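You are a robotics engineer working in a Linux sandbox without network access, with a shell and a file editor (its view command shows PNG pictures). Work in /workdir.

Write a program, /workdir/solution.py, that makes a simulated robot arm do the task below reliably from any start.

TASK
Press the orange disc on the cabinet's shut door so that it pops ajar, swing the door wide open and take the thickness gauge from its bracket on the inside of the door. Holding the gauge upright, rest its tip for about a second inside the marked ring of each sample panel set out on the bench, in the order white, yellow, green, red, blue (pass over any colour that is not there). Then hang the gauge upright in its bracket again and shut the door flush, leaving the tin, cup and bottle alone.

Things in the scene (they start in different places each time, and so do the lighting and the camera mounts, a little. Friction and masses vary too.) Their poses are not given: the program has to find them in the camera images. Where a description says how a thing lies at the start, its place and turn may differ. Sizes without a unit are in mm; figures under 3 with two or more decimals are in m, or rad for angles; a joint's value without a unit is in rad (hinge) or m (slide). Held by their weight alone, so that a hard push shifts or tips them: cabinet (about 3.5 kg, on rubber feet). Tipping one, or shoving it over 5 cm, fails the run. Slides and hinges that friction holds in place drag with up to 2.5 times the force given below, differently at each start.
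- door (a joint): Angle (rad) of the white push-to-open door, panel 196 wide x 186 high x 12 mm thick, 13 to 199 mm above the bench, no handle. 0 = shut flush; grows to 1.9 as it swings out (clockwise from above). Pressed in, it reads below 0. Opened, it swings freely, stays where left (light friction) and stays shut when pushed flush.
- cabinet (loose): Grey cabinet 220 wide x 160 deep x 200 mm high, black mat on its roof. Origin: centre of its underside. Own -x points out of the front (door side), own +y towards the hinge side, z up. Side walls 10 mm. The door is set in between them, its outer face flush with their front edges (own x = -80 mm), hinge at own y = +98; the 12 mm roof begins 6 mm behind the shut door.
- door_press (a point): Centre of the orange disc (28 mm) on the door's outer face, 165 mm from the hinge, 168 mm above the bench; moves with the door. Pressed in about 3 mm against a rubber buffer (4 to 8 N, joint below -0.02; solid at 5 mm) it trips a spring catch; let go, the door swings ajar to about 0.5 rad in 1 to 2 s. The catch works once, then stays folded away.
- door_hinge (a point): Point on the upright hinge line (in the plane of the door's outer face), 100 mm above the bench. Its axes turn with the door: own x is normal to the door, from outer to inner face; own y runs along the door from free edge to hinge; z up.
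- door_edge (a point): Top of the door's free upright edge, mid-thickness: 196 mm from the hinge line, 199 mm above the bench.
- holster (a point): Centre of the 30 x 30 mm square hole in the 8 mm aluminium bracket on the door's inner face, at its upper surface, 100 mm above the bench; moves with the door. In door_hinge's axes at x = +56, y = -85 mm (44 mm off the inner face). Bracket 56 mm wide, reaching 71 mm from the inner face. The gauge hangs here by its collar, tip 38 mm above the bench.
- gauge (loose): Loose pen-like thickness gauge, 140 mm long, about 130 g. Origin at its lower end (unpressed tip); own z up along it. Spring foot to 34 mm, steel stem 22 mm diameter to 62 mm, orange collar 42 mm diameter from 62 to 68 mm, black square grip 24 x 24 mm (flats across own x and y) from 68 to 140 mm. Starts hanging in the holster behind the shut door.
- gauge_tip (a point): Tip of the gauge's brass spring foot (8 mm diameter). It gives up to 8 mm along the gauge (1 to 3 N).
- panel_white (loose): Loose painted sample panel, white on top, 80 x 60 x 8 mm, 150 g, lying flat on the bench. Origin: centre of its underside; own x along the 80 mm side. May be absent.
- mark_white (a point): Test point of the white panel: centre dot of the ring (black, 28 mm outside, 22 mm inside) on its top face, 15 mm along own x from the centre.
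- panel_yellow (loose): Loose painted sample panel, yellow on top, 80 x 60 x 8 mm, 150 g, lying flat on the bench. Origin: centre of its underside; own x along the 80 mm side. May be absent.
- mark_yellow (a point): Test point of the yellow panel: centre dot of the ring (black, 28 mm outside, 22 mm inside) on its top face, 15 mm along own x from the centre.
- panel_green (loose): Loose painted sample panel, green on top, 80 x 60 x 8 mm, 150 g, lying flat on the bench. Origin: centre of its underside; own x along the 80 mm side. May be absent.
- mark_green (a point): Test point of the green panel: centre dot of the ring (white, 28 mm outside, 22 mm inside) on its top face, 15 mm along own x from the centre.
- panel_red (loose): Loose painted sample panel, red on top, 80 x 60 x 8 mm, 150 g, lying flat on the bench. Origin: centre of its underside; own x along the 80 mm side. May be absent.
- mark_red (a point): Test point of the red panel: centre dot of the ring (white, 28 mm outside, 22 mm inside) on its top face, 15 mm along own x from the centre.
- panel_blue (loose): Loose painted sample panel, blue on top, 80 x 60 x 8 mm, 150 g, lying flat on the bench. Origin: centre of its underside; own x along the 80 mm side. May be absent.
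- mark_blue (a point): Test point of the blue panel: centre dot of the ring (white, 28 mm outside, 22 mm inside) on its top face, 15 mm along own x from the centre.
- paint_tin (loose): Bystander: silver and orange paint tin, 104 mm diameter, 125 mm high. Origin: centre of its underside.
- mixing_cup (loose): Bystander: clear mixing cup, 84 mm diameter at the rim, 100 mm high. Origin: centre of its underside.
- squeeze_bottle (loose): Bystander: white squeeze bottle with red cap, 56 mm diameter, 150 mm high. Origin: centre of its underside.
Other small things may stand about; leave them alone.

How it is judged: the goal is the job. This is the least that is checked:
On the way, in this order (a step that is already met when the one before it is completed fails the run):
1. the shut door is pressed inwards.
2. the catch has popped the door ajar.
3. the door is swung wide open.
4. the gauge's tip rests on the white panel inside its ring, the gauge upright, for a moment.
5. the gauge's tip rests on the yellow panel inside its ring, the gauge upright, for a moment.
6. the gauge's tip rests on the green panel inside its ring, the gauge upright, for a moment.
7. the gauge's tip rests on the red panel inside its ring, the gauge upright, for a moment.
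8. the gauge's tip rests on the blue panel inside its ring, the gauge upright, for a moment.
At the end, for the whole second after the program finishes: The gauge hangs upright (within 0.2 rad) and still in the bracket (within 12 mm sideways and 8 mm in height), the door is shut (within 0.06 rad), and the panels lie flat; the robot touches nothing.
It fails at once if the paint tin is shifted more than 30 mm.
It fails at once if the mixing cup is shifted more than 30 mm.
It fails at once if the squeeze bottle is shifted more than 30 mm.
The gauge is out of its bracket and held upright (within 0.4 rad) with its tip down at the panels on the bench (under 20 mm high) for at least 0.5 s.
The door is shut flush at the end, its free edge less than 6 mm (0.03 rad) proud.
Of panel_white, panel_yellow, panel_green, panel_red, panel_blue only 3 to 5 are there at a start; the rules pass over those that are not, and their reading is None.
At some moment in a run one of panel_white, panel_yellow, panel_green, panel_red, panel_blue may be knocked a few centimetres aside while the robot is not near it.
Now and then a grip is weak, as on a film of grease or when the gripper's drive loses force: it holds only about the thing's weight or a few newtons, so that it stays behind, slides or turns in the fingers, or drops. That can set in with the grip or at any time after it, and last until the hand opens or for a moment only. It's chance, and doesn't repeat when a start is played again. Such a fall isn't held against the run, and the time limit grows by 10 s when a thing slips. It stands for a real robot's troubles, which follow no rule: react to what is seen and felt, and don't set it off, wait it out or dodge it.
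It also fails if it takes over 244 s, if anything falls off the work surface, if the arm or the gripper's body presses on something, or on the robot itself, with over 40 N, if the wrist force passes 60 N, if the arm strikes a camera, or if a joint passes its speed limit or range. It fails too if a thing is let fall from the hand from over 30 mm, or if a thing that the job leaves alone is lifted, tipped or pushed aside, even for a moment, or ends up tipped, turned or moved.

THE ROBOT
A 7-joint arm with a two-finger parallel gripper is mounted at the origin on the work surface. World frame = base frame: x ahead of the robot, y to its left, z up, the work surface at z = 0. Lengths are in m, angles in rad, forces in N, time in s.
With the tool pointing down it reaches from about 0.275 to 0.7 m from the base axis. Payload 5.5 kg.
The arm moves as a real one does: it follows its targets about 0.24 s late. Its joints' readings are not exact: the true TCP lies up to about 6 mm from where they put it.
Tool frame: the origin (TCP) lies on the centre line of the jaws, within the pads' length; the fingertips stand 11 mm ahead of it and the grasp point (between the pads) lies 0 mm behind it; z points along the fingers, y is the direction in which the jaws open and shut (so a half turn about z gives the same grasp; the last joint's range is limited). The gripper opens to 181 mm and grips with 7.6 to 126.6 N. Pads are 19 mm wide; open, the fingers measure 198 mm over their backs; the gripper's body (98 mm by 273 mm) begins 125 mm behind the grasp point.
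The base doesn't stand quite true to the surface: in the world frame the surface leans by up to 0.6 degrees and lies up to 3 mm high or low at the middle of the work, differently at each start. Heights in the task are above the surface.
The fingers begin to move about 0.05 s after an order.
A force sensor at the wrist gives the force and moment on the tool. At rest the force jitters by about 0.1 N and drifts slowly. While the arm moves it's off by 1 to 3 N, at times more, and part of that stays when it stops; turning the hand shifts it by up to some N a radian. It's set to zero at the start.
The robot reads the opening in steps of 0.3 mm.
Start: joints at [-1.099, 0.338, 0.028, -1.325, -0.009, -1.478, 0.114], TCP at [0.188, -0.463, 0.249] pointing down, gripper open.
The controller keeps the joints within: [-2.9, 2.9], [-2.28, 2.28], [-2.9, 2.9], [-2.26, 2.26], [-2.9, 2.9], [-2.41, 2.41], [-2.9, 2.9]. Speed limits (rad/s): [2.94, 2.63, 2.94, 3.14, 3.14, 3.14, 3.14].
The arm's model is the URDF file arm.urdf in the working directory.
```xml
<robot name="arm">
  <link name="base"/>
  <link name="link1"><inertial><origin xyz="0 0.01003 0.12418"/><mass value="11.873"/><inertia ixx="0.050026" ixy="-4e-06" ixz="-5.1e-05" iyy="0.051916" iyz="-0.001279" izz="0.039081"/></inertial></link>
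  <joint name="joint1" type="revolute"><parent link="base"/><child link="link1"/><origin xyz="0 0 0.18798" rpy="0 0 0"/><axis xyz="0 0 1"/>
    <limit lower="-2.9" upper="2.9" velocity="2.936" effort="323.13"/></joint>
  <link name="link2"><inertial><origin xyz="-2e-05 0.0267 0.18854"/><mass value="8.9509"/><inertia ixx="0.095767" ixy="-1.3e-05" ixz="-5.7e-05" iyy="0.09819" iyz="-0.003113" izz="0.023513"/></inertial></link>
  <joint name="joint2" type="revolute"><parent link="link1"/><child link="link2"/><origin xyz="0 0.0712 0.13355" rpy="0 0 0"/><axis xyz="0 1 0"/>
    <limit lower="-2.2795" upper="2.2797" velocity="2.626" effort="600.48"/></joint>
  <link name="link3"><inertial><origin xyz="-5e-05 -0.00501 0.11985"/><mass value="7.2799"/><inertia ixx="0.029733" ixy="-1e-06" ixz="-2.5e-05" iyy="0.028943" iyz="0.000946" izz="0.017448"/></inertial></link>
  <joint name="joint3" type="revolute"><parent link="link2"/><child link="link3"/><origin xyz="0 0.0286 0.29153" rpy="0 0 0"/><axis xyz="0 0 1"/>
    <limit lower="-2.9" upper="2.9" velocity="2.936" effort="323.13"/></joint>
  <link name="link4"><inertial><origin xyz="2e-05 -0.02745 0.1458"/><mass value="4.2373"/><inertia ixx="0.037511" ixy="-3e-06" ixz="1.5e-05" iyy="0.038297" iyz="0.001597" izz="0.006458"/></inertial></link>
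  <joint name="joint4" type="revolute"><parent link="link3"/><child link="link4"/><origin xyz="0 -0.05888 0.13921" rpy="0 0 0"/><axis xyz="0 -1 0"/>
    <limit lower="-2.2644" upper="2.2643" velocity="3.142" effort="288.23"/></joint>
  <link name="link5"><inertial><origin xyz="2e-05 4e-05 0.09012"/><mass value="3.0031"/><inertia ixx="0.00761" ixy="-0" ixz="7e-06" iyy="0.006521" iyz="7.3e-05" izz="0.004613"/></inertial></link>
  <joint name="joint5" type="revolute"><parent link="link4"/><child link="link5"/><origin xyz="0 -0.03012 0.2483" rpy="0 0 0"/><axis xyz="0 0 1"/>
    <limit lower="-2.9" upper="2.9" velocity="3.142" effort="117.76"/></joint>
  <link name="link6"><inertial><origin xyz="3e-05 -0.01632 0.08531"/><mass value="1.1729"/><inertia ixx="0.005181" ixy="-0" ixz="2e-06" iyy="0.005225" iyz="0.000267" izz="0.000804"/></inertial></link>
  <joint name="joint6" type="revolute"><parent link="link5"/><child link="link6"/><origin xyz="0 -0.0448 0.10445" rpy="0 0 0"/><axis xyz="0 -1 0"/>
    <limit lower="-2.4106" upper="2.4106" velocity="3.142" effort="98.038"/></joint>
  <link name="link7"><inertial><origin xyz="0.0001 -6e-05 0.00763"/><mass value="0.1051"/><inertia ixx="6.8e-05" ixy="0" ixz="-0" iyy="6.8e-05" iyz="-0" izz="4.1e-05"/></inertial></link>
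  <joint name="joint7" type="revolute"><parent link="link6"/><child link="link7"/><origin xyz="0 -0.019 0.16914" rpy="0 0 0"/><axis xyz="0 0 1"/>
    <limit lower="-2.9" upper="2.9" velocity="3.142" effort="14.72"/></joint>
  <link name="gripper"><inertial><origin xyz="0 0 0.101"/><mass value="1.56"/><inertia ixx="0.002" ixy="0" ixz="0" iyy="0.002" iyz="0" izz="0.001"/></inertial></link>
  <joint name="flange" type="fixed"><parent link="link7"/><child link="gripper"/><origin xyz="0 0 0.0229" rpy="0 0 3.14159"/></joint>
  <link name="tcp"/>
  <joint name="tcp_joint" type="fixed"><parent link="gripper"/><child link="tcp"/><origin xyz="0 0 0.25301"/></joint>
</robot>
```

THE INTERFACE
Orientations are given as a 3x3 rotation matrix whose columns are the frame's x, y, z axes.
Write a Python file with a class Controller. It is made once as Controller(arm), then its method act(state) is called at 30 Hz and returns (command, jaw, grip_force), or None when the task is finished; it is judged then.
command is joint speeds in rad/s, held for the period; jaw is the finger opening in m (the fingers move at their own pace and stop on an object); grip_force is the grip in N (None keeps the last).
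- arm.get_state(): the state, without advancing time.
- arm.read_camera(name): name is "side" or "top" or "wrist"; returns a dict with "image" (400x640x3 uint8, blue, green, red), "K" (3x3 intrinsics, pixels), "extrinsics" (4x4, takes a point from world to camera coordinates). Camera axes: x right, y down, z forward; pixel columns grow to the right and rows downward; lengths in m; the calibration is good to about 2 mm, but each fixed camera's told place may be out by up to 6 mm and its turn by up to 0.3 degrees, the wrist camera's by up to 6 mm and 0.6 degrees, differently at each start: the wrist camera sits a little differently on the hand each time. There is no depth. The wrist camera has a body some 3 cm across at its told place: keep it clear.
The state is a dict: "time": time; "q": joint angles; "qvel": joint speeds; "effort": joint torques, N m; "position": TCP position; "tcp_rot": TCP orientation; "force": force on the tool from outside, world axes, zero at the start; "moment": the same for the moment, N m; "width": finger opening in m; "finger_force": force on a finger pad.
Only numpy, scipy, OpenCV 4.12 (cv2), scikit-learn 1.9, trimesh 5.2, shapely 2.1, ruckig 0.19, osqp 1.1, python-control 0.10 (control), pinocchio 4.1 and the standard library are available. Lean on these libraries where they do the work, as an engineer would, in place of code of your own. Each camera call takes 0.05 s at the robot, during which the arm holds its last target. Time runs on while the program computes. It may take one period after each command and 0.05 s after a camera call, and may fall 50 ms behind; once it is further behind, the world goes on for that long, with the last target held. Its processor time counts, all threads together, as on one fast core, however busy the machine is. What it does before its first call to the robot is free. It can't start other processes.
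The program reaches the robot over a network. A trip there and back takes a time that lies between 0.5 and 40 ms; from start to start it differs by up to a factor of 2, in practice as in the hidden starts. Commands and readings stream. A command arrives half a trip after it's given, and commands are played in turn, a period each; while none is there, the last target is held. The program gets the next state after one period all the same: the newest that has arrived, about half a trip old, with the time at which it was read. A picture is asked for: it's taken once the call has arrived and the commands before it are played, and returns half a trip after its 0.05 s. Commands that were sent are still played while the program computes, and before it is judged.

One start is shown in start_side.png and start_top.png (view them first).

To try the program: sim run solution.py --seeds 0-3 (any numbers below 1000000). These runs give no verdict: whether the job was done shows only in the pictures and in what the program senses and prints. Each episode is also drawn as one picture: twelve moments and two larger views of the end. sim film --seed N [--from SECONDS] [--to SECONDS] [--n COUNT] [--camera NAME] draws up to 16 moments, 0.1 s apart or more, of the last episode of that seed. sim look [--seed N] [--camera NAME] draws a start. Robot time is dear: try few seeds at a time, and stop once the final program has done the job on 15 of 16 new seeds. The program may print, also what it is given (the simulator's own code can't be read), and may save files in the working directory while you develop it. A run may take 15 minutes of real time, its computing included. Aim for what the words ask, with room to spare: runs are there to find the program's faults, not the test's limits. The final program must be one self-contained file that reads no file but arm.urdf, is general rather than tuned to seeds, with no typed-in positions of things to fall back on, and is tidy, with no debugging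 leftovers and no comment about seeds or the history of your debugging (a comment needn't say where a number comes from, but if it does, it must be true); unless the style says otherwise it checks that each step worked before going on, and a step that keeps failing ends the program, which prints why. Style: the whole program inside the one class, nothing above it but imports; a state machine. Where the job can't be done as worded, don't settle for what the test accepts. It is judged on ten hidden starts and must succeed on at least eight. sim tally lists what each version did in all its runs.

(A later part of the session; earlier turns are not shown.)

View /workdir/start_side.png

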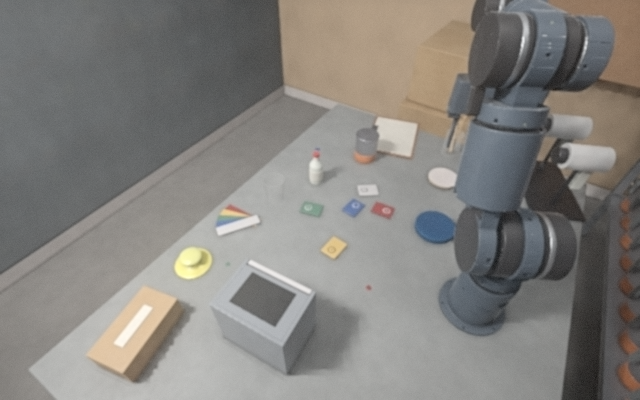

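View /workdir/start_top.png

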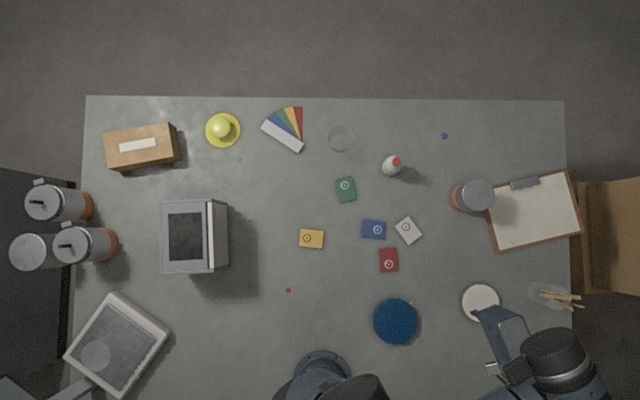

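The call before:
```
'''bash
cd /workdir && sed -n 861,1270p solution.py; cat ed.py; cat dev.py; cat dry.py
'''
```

```text
            view.tool = np.linalg.inv(view.extrinsics) @ self.mount
            view.extrinsics = self.correction @ view.extrinsics
        view.P = view.K @ view.extrinsics[:3]
        return view

    @staticmethod
    def _project(P, points):
        pixels = points @ P[:, :3].T + P[:, 3]
        return pixels[..., :2] / pixels[..., 2:]

    @staticmethod
    def _sample(image, pixels):
        pixels = pixels.astype(np.float32)
        return cv2.remap(image, pixels[..., 0], pixels[..., 1], cv2.INTER_LINEAR, borderValue=(np.nan,) * 3)

    @staticmethod
    def _grey(view):
        return cv2.GaussianBlur(view.image.mean(axis=2), (0, 0), 0.8)

    @staticmethod
    def _colour(view):
        return cv2.GaussianBlur(view.image, (0, 0), 0.8)

    @staticmethod
    def _orange(view):
        """High on orange, lower on yellow, nil on red and grey."""
        image = cv2.GaussianBlur(view.image, (0, 0), 0.8)
        typical = np.median(image[:300:4, ::4], axis=(0, 1))
        blue, green, red = cv2.split(image * np.float32(np.clip(typical.mean() / typical, 0.92, 1.08)))
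        return 300 * np.maximum(np.minimum(red - green, 2 * (green - blue)), 0) / (red + 30)

    def _without_hand(self, view, image):
        """The wrist image with the gripper, and the gauge in it, blanked out."""
        image, P = image.copy(), view.P @ view.tool
        box = lambda xs, ys, zs: np.stack(np.meshgrid(xs, ys, zs), axis=-1).reshape(-1, 3)
        parts = [box((-0.032, 0.032), (-0.14, 0.14), (-0.14, -0.19))]
        for side in (-1, 1):
            across = lambda depth: side * (view.width / 2 + np.array([-0.002, depth]))
            parts += [np.r_[box((-0.012, 0.012), across(0.012), [0.013]), box((-0.016, 0.016), across(0.02), [-0.065])],
                      np.r_[box((-0.016, 0.016), across(0.022), [-0.06]), box((-0.016, 0.016), across(0.025), [-0.12])],
                      box((-0.026, 0.026), across(0.058), (-0.12, -0.14))]
        if self.hold is not None:
            gauge = np.r_[self._arc(0.006, 0.002)[:, 0], self._arc(0.023, 0.065)[:, 0], self._arc(0.018, 0.14)[:, 0]]
            parts.append(self._apply(np.linalg.inv(self._tool_frame(self.hold)), gauge))
        mask = np.zeros(image.shape[:2], np.uint8)
        for part in parts:
            cv2.fillConvexPoly(mask, cv2.convexHull(np.int32(self._project(P, part))), 1)
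        image[mask > 0] = np.nan
        return image

    @staticmethod
    def _plan_view(view, centre, half, height, step):
        """The picture laid on a level plane, with x along the columns and y along the rows, and its corner."""
        corner = np.subtract(centre[:2], half)
        to_world = np.array([[step, 0, corner[0]], [0, step, corner[1]], [0, 0, height], [0, 0, 1]])
        size = [round(2 * h / step) + 1 for h in half]
        return cv2.warpPerspective(view.image, view.P @ to_world, size, borderMode=cv2.BORDER_REPLICATE,
                                   flags=cv2.INTER_CUBIC | cv2.WARP_INVERSE_MAP), corner

    @staticmethod
    def _grid(radius, step, yaw=0.0):
        """Own x and y of the cells of a square template whose axes are turned by `yaw`."""
        cells = round(radius / step)
        x, y = np.meshgrid(*[np.arange(-cells, cells + 1) * step] * 2)
        return x * np.cos(yaw) + y * np.sin(yaw), y * np.cos(yaw) - x * np.sin(yaw)

    @staticmethod
    def _correlate(image, template, mask, noise):
        """Normalised correlation with a masked template; areas flatter than `noise` score low."""
        weights = np.float32(mask / mask.sum())
        template = template - (template * weights).sum()
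        template = np.float32(template * weights / np.sqrt((template ** 2 * weights).sum()))
        image = np.float32(image - image.mean())
        variance = cv2.filter2D(image ** 2, -1, weights) - cv2.filter2D(image, -1, weights) ** 2
        return cv2.filter2D(image, -1, template) / np.sqrt(np.maximum(variance, 0) + noise ** 2)

    @staticmethod
    def _outline(corners, spacing=0.006):
        """A polyline cut into short segments. Seen from above, the brighter side is on their right."""
        corners = np.array(corners, float)
        runs = [np.linspace(a, b, 2 + int(np.linalg.norm(b - a) / spacing)) for a, b in zip(corners, corners[1:])]
        return np.concatenate([np.stack([run[:-1], run[1:]], axis=1) for run in runs])

    def _arc(self, radius, height, start=0.0, end=2 * np.pi, count=36):
        angles = np.linspace(start, end, count + 1)
        return self._outline(np.c_[radius * np.cos(angles), radius * np.sin(angles), 0 * angles + height], 1.0)

    @staticmethod
    def _normals(segments):
        along = segments[..., 1, :] - segments[..., 0, :]
        return along[..., ::-1] * [-1, 1] / np.linalg.norm(along, axis=-1, keepdims=True)

    def _slope(self, image, pixels, normals):
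        """Rise of a grey image along the normals; for a colour image, the size of the change."""
        change = np.nan_to_num(self._sample(image, pixels + normals) - self._sample(image, pixels - normals))
        return change if image.ndim == 2 else np.linalg.norm(change, axis=-1)

    def _support(self, image, outlines):
        """For each of several projected outlines, how well it lies on the edges of the image (at most 1)."""
        return np.tanh(self._slope(image, outlines.mean(axis=-2), self._normals(outlines)) / 30).mean(axis=1)

    def _fit(self, images, outlines, guess, spread, reaches, contrast=6.0):
        """Move the projected outlines(parameters), one for each image, onto the edges within `reaches` pixels.

        Returns the parameters and, for each segment, whether it then lies on an edge.
        """
        def nearest_edges(image, segments, reach):
            offsets = np.arange(-reach, reach + 0.1, 0.5)
            middles, normals = segments.mean(axis=1), self._normals(segments)
            slopes = self._slope(image, middles[:, None] + offsets[:, None] * normals[:, None], normals[:, None])
            peak = slopes[:, 1:-1].argmax(axis=1) + 1
            before, top, after = (slopes[np.arange(len(peak)), peak + k] for k in (-1, 0, 1))
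            offset = offsets[peak] + np.clip(0.25 * (before - after) / np.minimum(before - 2 * top + after, -1e-3), -0.5, 0.5)
            return middles + offset[:, None] * normals, normals, (top > contrast) & (top >= before) & (top >= after)

        guess, spread = np.array(guess, float), np.array(spread, float)
        misses = lambda values: ((np.concatenate(outlines(values)).mean(axis=1) - edges) * normals).sum(axis=1)[found]
        cauchy = lambda miss: np.sign(miss) * np.sqrt(np.log1p(miss ** 2))
        change = np.zeros(len(guess))
        for reach in reaches:
            seen = [nearest_edges(*pair, reach) for pair in zip(images, outlines(guess + change * spread))]
            edges, normals, found = map(np.concatenate, zip(*seen))
            noise = max(0.5, reach / 5)
            change = least_squares(lambda c: np.r_[cauchy(misses(guess + c * spread) / noise), c], change, max_nfev=15).x
        values = guess + change * spread
        found[found] = np.abs(misses(values)) < 1.0
        return values, found

    # ------------------------------------------------------------------ perception

    def _fit_mount(self, views):
        def pads(width):
            x, y, z = self.PAD_HALF, width / 2, self.FINGERTIP
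            return np.concatenate([self._outline([(-x, -y, -0.045), (-x, -y, z), (x - 0.002, -y, z)], 0.002),
                                   self._outline([(x - 0.002, y, z), (-x, y, z), (-x, y, -0.045)], 0.002)])

        edges = [pads(view.width) for view in views]
        correction = lambda c: self._frame(c[:3], *c[3:])
        outlines = lambda c: [self._project(views[0].K @ (correction(c) @ self.mount)[:3], edge) for edge in edges]
        best, on_edge = self._fit([self._grey(view) for view in views], outlines, np.zeros(6),
                                [0.004] * 3 + [0.007] * 3, (20, 10, 4, 2))
        if on_edge.mean() < 0.5:
            raise self.Failed("the finger pads were not made out")
        self.correction = correction(best)

    def _find_cabinet(self, view, centre, half, yaws):
        """Rough (x, y, z, yaw) of the cabinet, from the mat and the top of the shut door."""
        step = 0.004
        plan, corner = self._plan_view(view, centre, half, self.ROOF, step)
        shade = np.log(np.maximum(plan.mean(axis=2), 0) + 10)
        matches = []
        for yaw in yaws:
            x, y = self._grid(0.14, step, yaw)
            template = -1.0 * ((np.abs(x) < self.MAT_HALF[0]) & (np.abs(y) < self.MAT_HALF[1]))
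            template += (np.abs(y) < 0.098) * (0.6 * (np.abs(x + 0.074) < 0.006) - 0.6 * (np.abs(x + 0.065) < 0.003))
            scores = self._correlate(shade, template, (np.abs(x) < 0.08) & (np.abs(y) < 0.11), 0.08)
            _, score, _, cell = cv2.minMaxLoc(scores)
            matches.append((score, *(corner + np.array(cell) * step), 0.0, yaw))
        score, *cabinet = max(matches)
        if score < 0.45:
            raise self.Failed("the cabinet was not found")
        return np.array(cabinet)

    def _fit_door(self, view, near=None):
        """Refine the cabinet's pose from its mat, and measure the door's angle from its edges and its bracket."""
        grey, colour = (self._without_hand(view, image) for image in (self._grey(view), self._colour(view)))
        rectangle = lambda x0, x1, y0, y1, z, spacing: self._outline(
            [(x0, y0, z), (x1, y0, z), (x1, y1, z), (x0, y1, z), (x0, y0, z)], spacing)
        (a, b), (x, y, z) = self.MAT_HALF, self.HOLSTER
        thick, wide, high = self.DOOR_THICKNESS, self.DOOR_WIDTH, self.DOOR_TOP
        mat = rectangle(-a, a, -b, b, self.ROOF, 0.006)
        top = rectangle(0, thick, -wide, 0, high, 0.006)
        faces = [self._outline([(side, -wide, high), (side, -wide, self.DOOR_BOTTOM), (side, 0, self.DOOR_BOTTOM)], 0.01)
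                 for side in (0, thick)]
        bracket = np.concatenate([rectangle(thick, thick + 0.071, y - 0.028, y + 0.028, z, 0.005),
                                  rectangle(x - 0.015, x + 0.015, y - 0.015, y + 0.015, z, 0.005)])
        mat_seen = lambda c: self._project(view.P @ self._cabinet_frame(c), mat)
        door_seen = lambda c, angle, edges: self._project(view.P @ self._door_frame(c, angle), edges)
        eye = np.linalg.inv(view.extrinsics)[:3, 3]
        from_within = lambda angle: self._apply(np.linalg.inv(self._door_frame(cabinet, angle)), eye)[0] > thick / 2

        cabinet, _ = self._fit([grey], lambda c: [mat_seen(c)], self.cabinet, (0.004, 0.004, 0.004, 0.015), (10, 5, 2))
        angles = np.arange(-0.02, 1.95, 0.008) if near is None else near + np.arange(-0.2, 0.2, 0.008)
        tops = np.array([door_seen(cabinet, angle, top) for angle in angles])
        sides = np.array([door_seen(cabinet, angle, faces[int(from_within(angle))]) for angle in angles])
        brackets = np.array([door_seen(cabinet, angle, bracket) for angle in angles])
        scores = (self._support(colour, tops) - self._support(grey, tops) / 2 + self._support(colour, sides) / 2
                  + (angles > 1.0) * self._support(colour, brackets) / 2)
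        angle = angles[scores.argmax()]
        edges = np.concatenate([top, faces[int(from_within(angle))]] + [bracket] * int(angle > 1.0))
        both, on_edge = self._fit([grey, colour], lambda c: [mat_seen(c), door_seen(c, c[4], edges)],
                                  np.r_[cabinet, angle], (0.002, 0.002, 0.002, 0.008, 0.015), (3, 2))
        if on_edge[len(mat):].sum() < 35:
            raise self.Failed("the door was not made out")
        self.cabinet, self.door = both[:4], both[4]

    def _sight_panels(self, view, centre=FIELD[0], half=FIELD[1]):
        """Rings in view, as (score, colour, rough (x, y, z, yaw)); the score is nil unless one sits on a painted panel."""
        step, height = 0.002, self.bench + self.PANEL_TOP
        plan, corner = self._plan_view(view, centre, half, height, step)
        shade = np.log(np.maximum(plan, 0) + 10)
        fine = lambda image: cv2.GaussianBlur(image, (0, 0), 0.8) - cv2.GaussianBlur(image, (0, 0), 2.2)
        radius = np.hypot(*self._grid(0.03, step))
        ring = np.exp(-((radius - (self.RING_INNER + self.RING_OUTER) / 2) / 0.0025) ** 2) + np.exp(-(radius / 0.003) ** 2)
        scores = self._correlate(fine(shade.mean(axis=2)), fine(ring), radius < 0.019, 0.01)
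        strength = np.abs(scores)
        shade = cv2.GaussianBlur(shade, (0, 0), 1.0)
        tint = shade - 0.7 * shade.mean(axis=2, keepdims=True)
        along, ends = np.linspace(-0.8, 0.8, 5), np.ones(5)
        rim = np.r_[along, along, ends, -ends], np.r_[ends, -ends, along, along]
        yaws = np.arange(0, 2 * np.pi, 0.1)

        def on_rim(cell, margin):
            x, y = (side * (size + margin) for side, size in zip(rim, self.PANEL_HALF))
            points = np.exp(1j * yaws)[:, None] * (x - self.MARK_OFFSET + 1j * y) / step
            return self._sample(tint, np.clip(np.dstack([points.real, points.imag]) + cell, 0, np.subtract(tint.shape[1::-1], 2)))

        sightings = []
        for row, column in np.argwhere((strength > 0.65) & (strength == ndimage.maximum_filter(strength, 15))):
            cell = np.array([column, row])
            inside, outside = on_rim(cell, -0.005), on_rim(cell, 0.006)
            paint = np.median(inside, axis=(0, 1))
            within, beyond = (np.linalg.norm(values - paint, axis=2) for values in (inside, outside))
            fits = ((beyond - within) / (beyond + within + 0.03)).mean(axis=1)
            hue = paint - np.median(on_rim(cell, 0.02)[fits.argmax()], axis=0)
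            likeness = {colour: hue @ axis / np.linalg.norm(axis) for colour, axis in self.HUES.items()}
            if scores[row, column] < 0:
                colour = "yellow" if likeness["yellow"] > 0.075 else "white"
            else:
                colour = max(("green", "red", "blue"), key=likeness.get)
            painted = hue.mean() > 0.015 if colour == "white" else likeness[colour] > 0.025
            score = strength[row, column] + 0.5 * fits.max() if painted and fits.max() > 0.12 else 0.0
            sightings.append((score, colour, np.r_[corner + cell * step, height, yaws[fits.argmax()]]))
        return sightings

    @staticmethod
    def _best_sightings(sightings):
        """The marks by colour: one to each colour and one to each place."""
        panels = {}
        for score, colour, mark in sorted(sightings, key=lambda sighting: -sighting[0]):
            if score > 0.88 and colour not in panels and all(np.linalg.norm((mark - other)[:2]) > 0.035 for other in panels.values()):
                panels[colour] = mark
        return panels

    def _map_clutter(self, view):
        """Map of the bench, 0 where it is bare or holds a panel and up to 1 at the edges of other things."""
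        step = 0.004
        plan, corner = self._plan_view(view, (0.4, 0.0), (0.6, 0.8), 0.02, step)
< truncated lines 249-263 >
...lf._plan_view(view, *self.FIELD, self.BOTTLE[1] - 0.008, step)
        blue, green, red = cv2.split(cv2.GaussianBlur(plan, (0, 0), 1.0))
        _, _, stats, centres = cv2.connectedComponentsWithStats(np.uint8((red > 1.2 * green) & (red - green > 2 * (green - blue))))
        sizes = stats[:, [cv2.CC_STAT_WIDTH, cv2.CC_STAT_HEIGHT]] * step
        found = [(corner + cell * step, *self.BOTTLE) for cell in centres[((sizes > 0.017) & (sizes < 0.045)).all(axis=1)]]
        for (radius, height), clear, least in ((self.TIN, False, 0.59), (self.CUP, True, 0.24)):
            plan, corner = self._plan_view(view, *self.FIELD, height, step)
            down, across = np.gradient(cv2.GaussianBlur(plan.mean(axis=2), (0, 0), 1.2))
            doubled = (across + 1j * down) ** 2  # the same for a rising and a falling edge
            doubled /= np.abs(doubled) + 3 * np.median(np.abs(doubled))
            x, y = self._grid(radius + 0.01, step)
            weights = np.exp(-((np.hypot(x, y) - radius) / 0.003) ** 2)
            rim = np.exp(2j * np.arctan2(y, x)) * weights / weights.sum()
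            scores = sum(cv2.filter2D(np.float32(part(doubled)), -1, np.float32(part(rim))) for part in (np.real, np.imag))
            if clear:  # the bench shows through, so that the picture varies little about the cup
                shade, size = np.log(cv2.GaussianBlur(np.maximum(plan, 0), (0, 0), 2.0) + 10), (round(2.4 * radius / step),) * 2
                scores -= np.sqrt(np.maximum(cv2.blur(shade ** 2, size) - cv2.blur(shade, size) ** 2, 0).sum(axis=2)) * 1.8
            peaks = np.argwhere((scores > least) & (scores == ndimage.maximum_filter(scores, 30)))
            found += [(corner + cell[::-1] * step, radius, height) for cell in peaks]
        return [thing for thing in found if all(np.linalg.norm(thing[0] - mark[:2]) > 0.045 for mark in self.panels.values())]

    def _map_door(self):
        """Add the open door and its bracket to the clutter."""
        x, y = self.HOLSTER[:2]
        outline = self._apply(self._door_frame(self.cabinet, self.door),
                              [(-0.02, 0, 0), (-0.02, -0.215, 0), (0.03, -0.215, 0), (x + 0.04, y - 0.04, 0), (x + 0.04, 0, 0)])
        cv2.fillConvexPoly(self.clutter.cells, np.int32((outline[:, :2] - self.clutter.corner) / self.clutter.step), 3.0)

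    def _fit_ring(self, view, guess, height_spread, share):
        """Centre of the ring near `guess`, its height judged by its size, or None if under `share` of it shows."""
        rims = np.concatenate([self._arc(self.RING_INNER, 0.0), self._arc(self.RING_OUTER, 0.0)[:, ::-1]])
        grey = self._without_hand(view, self._grey(view))
        seen = lambda centre: self._project(view.P, rims + centre)
        if self._support(grey, seen(guess)[None])[0] < 0:
            grey = -grey
        centre, on_edge = self._fit([grey], lambda c: [seen(c)], guess, (0.004, 0.004, height_spread), (3, 2, 2))
        return centre if on_edge.mean() > share else None

    def _see_hanging_gauge(self, view):
        """(x, y, z, yaw) of the tip of the gauge in the bracket, or None if it does not hang there."""
        seen = lambda g, edges: self._project(view.P @ self._frame(g[:3], g[3]), edges)
        collar = self._arc(self.COLLAR_RADIUS, self.COLLAR_LOW + 0.001, -1.7, 1.7)
        gauge, on_edge = self._fit([self._orange(view)], lambda g: [seen(g, collar)[:, ::-1]],
                                   np.r_[self._seat(), self.cabinet[3] - self.door],
                                   (0.004, 0.004, 0.0003, 1e-3), (8, 4, 2), contrast=5.0)
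        if on_edge.mean() < 0.5:
            return None
        h = self.GRIP_HALF
        square = lambda z: self._outline([(h, -h, z), (h, h, z), (-h, h, z), (-h, -h, z), (h, -h, z)], 0.003)
        grip = np.concatenate([square(self.GAUGE_LENGTH)] + [square(z)[:9] for z in (self.COLLAR_HIGH, *self.BAND)])
        nudges = (-0.001, 0, 0.001)
        tries = [gauge + (x, y, 0, yaw) for yaw in np.arange(-0.8, 0.8, 0.04) for x in nudges for y in nudges]
        return tries[self._support(self._colour(view), np.array([seen(g, grip) for g in tries])).argmax()]

    def _held_edges(self):
        """The held gauge's edges: the collar's rim, the ends (tip and top), and the steps of the grip's markings."""
        across = lambda x, z, sense: self._outline([(x, -0.009 * sense, z), (x, 0.009 * sense, z)], 0.004)
        tip = self._apply(self._frame((0, 0, 0.004), pitch=0.75), self._arc(0.004, 0.0, 1.2, -1.2, 5))
        return (self._arc(self.COLLAR_RADIUS + 0.0003, self.COLLAR_LOW, 1.7, -1.7, 18),
                np.concatenate([tip, across(self.GRIP_HALF, self.GAUGE_LENGTH, 1)]),
                np.concatenate([across(self.GRIP_HALF, self.COLLAR_HIGH, 1),
                                across(0.0137, self.BAND[0], -1), across(0.013, self.BAND[1], 1)]))

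    def _held_outlines(self, view, holds, edges):
        """Edges of the gauge as the wrist camera sees them, for each of `holds`."""
        holds = np.asarray(holds)[:, None, None]
        x, y, z = np.moveaxis(edges - holds[..., :3], -1, 0)
        cos, sin = np.cos(holds[..., 4]), np.sin(holds[..., 4])
        return self._project(view.P @ view.tool, np.stack([x * cos - z * sin, -y, -x * sin - z * cos], axis=-1))

    def _fit_hold(self, view, guess, reaches, shift=0.003, slide=0.003, turn=0.03):
        colour = self._colour(view)
        outlines = lambda hold: [self._held_outlines(view, [hold], edges)[0] for edges in self.held_edges]
        return self._fit([colour, colour, colour[..., 2].copy()], outlines, guess, (shift, 0.001, slide, 1e-3, turn), reaches)

    def _find_hold(self, view, expected=None):
        """How the gauge sits between the pads, about as `expected` or else anywhere; None if it is not made out."""
        rim, ends, steps = self.held_edges
        colour, orange = self._colour(view), self._orange(view)
        red = colour[..., 2].copy()
        support = lambda image, holds, edges: self._support(image, self._held_outlines(view, holds, edges))
        score = lambda holds: support(colour, holds, rim) + support(orange, holds, rim) + 2 * support(red, holds, steps)

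        def best(across, along, tilts):
            holds = np.stack(np.meshgrid(across, [0.0], along, [0.0], tilts), axis=-1).reshape(-1, 5)
            return holds[score(holds).argmax()]

        def refined(hold):
            pivot = np.array([self.GRIP_HALF, 0.0, self.COLLAR_HIGH])
            holds = np.array([np.r_[self._apply(self._frame(pivot, 0.0, turn), hold[:3] - pivot), 0.0, hold[4] + turn]
                              for turn in np.arange(-0.1, 0.101, 0.01)])
            hold = holds[(score(holds) + support(colour, holds, ends)).argmax()]
            return self._fit_hold(view, hold, (3, 2, 1.5), shift=0.001, slide=0.005)

        if expected is not None:
            hold = best(np.arange(-0.006, 0.0061, 0.0004), [expected[2]], [expected[4]])
            hold, on_edge = self._fit_hold(view, hold, (2, 1.5), slide=0.0005, turn=0.003)
            return hold if on_edge.mean() > 0.42 else None
        # The picture tells little about depth, so holds with the gauge's axis near the pads' middle go first.
        for across in (np.arange(-0.002, 0.0031, 0.001), np.arange(-0.018, 0.0181, 0.002)):
            rough = np.array([best(across, np.arange(0.08, 0.152, 0.0007), [tilt]) for tilt in np.arange(-0.4, 1.35, 0.06)])
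            fits = [refined(hold) for hold in rough[np.argsort(-score(rough))[:4]]]
            hold, on_edge = max(fits, key=lambda fit: fit[1].mean() + score([fit[0]])[0] / 4 - 12 * abs(fit[0][0]))
            if on_edge.mean() > 0.55:
                return hold
        return None

    def _check_hold(self, view=None):
        """Raise Slipped unless the gauge still sits in the fingers as it did."""
        if not self._gripping():
            raise self.Slipped
        view = view or self._look("wrist")
        hold, on_edge = self._fit_hold(view, self.hold, (3,))
        if on_edge.mean() < 0.4 or self._has_moved(view, hold):
            raise self.Slipped

    def _has_moved(self, view, hold):
        before, now = self._held_outlines(view, [self.hold, hold], self.held_edges[2])
        return np.linalg.norm(now - before, axis=-1).mean() > 2.0 or abs(hold[4] - self.hold[4]) > 0.12

    def _find_lying_gauge(self, view):
        """A point on the grip of the gauge lying in view and the heading of its tip, or None."""
        step, height = 0.002, self.bench + 0.022
        centre = self._apply(view.tool, (0.04, 0.0, view.tool[2, 3]))
        plan = lambda image: self._plan_view(SimpleNamespace(image=image, P=view.P), centre, (0.32, 0.32), height, step)
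        grey = self._without_hand(view, self._grey(view))
        grey = np.nan_to_num(grey, nan=np.nanmedian(grey))
        (shade, corner), (orange, _) = plan(np.log(grey + 20)), plan(self._orange(view))
        matches = []
        for yaw in np.arange(0, 2 * np.pi, 0.1):
            x, y = self._grid(0.09, step, yaw)
            z = self.COLLAR_HIGH - x
            collar = (np.abs(z - 0.065) < 0.005) & (np.abs(y) < self.COLLAR_RADIUS)
            grip = (z > self.COLLAR_HIGH) & (z < self.GAUGE_LENGTH) & (np.abs(y) < self.GRIP_HALF + 0.001)
            band = grip & (z > self.BAND[0]) & (z < self.BAND[1])
            scores = (self._correlate(shade, -1.0 * (grip & ~band), (z > 0.07) & (z < 0.152) & (np.abs(y) < 0.026), 0.15)
                      + self._correlate(orange, collar + 0.6 * band, (np.abs(z - 0.075) < 0.035) & (np.abs(y) < 0.032), 6.0))
            _, score, _, cell = cv2.minMaxLoc(scores)
            matches.append((score, yaw, *(corner + np.array(cell) * step)))
        score, yaw, x, y = max(matches)
        if score < 0.9:
            return None
        return self._apply(self._frame((x, y, self.bench + 0.016), yaw), (self.COLLAR_HIGH - 0.11, 0, 0)), yaw
s=open('solution.py').read()
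def rep(a,b):
    global s
    assert s.count(a)>=1,a
    s=s.replace(a,b)
def between(a,b,new):
    global s
    i=s.index(a); j=s.index(b,i) if b else len(s)
    s=s[:i]+new+s[j:]
def save(): open('solution.py','w').write(s)
import sys; sys.path.insert(0,'/workdir')
import pickle,time,numpy as np
import solution
np.set_printoptions(precision=4,suppress=True,linewidth=150)
class Dev(solution.Controller):
    def __init__(s,arm):
        s.log=[]; s.shots=[]; s.fits=[]; super().__init__(arm)
    def _enter(s,st):
        if s.reading: print(f"{s.reading['time']:.1f}>{st}",f"door {s.door:.3f}" if st in('swing_open','take','seat','shut',None) else '',s.hold if s.state in('recover','fetch') and s.hold is not None else '',end=' ' if st=='measure' or s.reading['time']<35 else '\n')
        super()._enter(st)
    def _look(s,name,frames=1):
        v=super()._look(name,frames); d=dict(vars(v)); d['image']=v.image.round().astype(np.uint8)
        d['ctx']={k:np.copy(getattr(s,k)) for k in ('cabinet','door','hold','pose','mount','correction') if getattr(s,k,None) is not None}
        s.shots.append((s.state,name,d,s.reading)); return v
    def _fit(s,images,outlines,*a,**k):
        r=super()._fit(images,outlines,*a,**k); s.fits.append((len(s.shots)-1,sys._getframe(1).f_code.co_name,r[0],r[1],np.concatenate(outlines(r[0])).mean(1))); return r
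    def act(s,st):
        try: r=super().act(st)
        except Exception:
            import traceback; traceback.print_exc(file=sys.stdout); r=None
        s.log.append((st,s.pose,s.state))
        if r is None:
            import cv2
            for sh in s.shots: sh[2]['image']=cv2.imencode('.jpg',sh[2]['image'],[1,97,cv2.IMWRITE_JPEG_SAMPLING_FACTOR,cv2.IMWRITE_JPEG_SAMPLING_FACTOR_444])[1]
            f=f'data/run_{time.time_ns()}.pk'; print(f); pickle.dump((s.log,s.shots,s.fits),open(f,'wb'))
        return r
class Controller(Dev): pass
# kinematic dry run of the motion states with perception replaced by the truth
from offl import *
import sys,collections
class D(solution.Controller):
    def _look(s,*a,**k): return NS()
    def _fit_door(s,v,near=None): s.door={'press':.5,'shut':0.}.get(s.state,s.door)
    def _see_hanging_gauge(s,v): return np.r_[s._seat(),s.cabinet[3]-s.door+s.gy]
    def _find_hold(s,v,e=None): return e if e is not None else np.array([0,0,.109,0,.77])
    def _fit_hold(s,v,h,*a,**k): return h,None
    def _check_hold(s,v=None): pass
    def _gripping(s): return True
    def _push_disc(s,depth,force):
        yield from s._move(s._disc_pose(.04)+[0,0,.06,0,0]); yield from s._move(s._disc_pose(.04)); yield from s._move(s._disc_pose(-.005))
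    def calibrate(s):
        yield from s._view_cabinet(); return 'press'
    def survey(s): yield from s._wait(.1); s._choose_lean(); return 'calibrate'
    def measure(s):
        m=s.panels[s.todo[0]][:3]; yaw=s._choose_yaw([m,m+.04*s.UP],s.pose[3]); yield from s._carry(m,yaw); yield from s._place_tip(m); s.todo.pop(0)
        if s.drop and len(s.todo)==1:
            s.drop=False; s.last_seen=m; s._release(); return 'fetch'
        return 'measure' if s.todo else 'hang'
    def _find_lying_gauge(s,v): return s.lying
    def _find_room(s,pick,along,flip):
        t=time.time(); p=super()._find_room(pick,along,flip); s.tr=time.time()-t; s.lying=(p[:3]-along*s._direction(p[3]-flip),p[3]-flip); return p
    def _retry(s,r,*a): s.fail=(s.state,str(r),sys.exc_info()[2].tb_next.tb_lineno,s.pose); s._enter(None)
R=load(-1); v=view(R[1][0]); c.panels=c._best_sightings(c._sight_panels(v)); clut=c._map_clutter(v); clut.cells[int(.9/.004):]=0
import io,contextlib
for k in range(int(sys.argv[1]),int(sys.argv[2])):
    rng=np.random.default_rng(k); d=D(None); r,b=rng.choice([.54,.6,.67]),rng.choice([.38,.6,.85])
    d.cabinet=np.array([r*np.cos(b),r*np.sin(b),0,1.571+rng.choice([-.28,0,.28])]); d.gy=rng.uniform(-.4,.4); d.drop=k%2; d.fail=None; d.tr=0
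    d.clutter=NS(cells=clut.cells.copy(),corner=clut.corner,step=clut.step)
    pol=lambda r,b:np.array([r*np.cos(b),r*np.sin(b),.008,0])
    hinge=d._door_frame(d.cabinet,0)[:2,3]
    def far(f):
        while 1:
            p=f()
            if np.linalg.norm(p[:2]-hinge)>.25: return p
    d.panels={n:far(lambda:pol(rng.choice([.41,.55,.71]),rng.uniform(-.8,.1))) for n in d.ORDER[:3]}; d.todo=list(d.panels)
    d.lying=(pol(rng.uniform(.33,.68),rng.uniform(-.8,.1))[:3],rng.uniform(0,6.28)); ly=d.lying
    q=np.array([-1.099,.338,.028,-1.325,-.009,-1.478,.114]); t=0; qs=[]; ps=[]
    with contextlib.redirect_stdout(io.StringIO()):
      while 1:
        o=d.act(dict(time=t,q=q,position=d._forward(q)[:3,3],force=np.zeros(3),width=d.jaw))
        if o is None: break
        q=q+o[0]/30; t+=1/30; qs.append(q); ps.append(d.pose)
    qs=np.array(qs); ps=np.array(ps)
    print(k,d.cabinet,d.lean,round(t),'q4',qs[:,3].min().round(2),qs[:,3].max().round(2),'q6',qs[:,5].min().round(2),qs[:,5].max().round(2),'v',(abs(np.diff(qs,axis=0)).max()*30).round(1),'rmin',np.hypot(ps[:,0],ps[:,1]).min().round(2),round(d.tr,1),d.fail or '',ly if d.fail and k%2 else '',flush=True)
```

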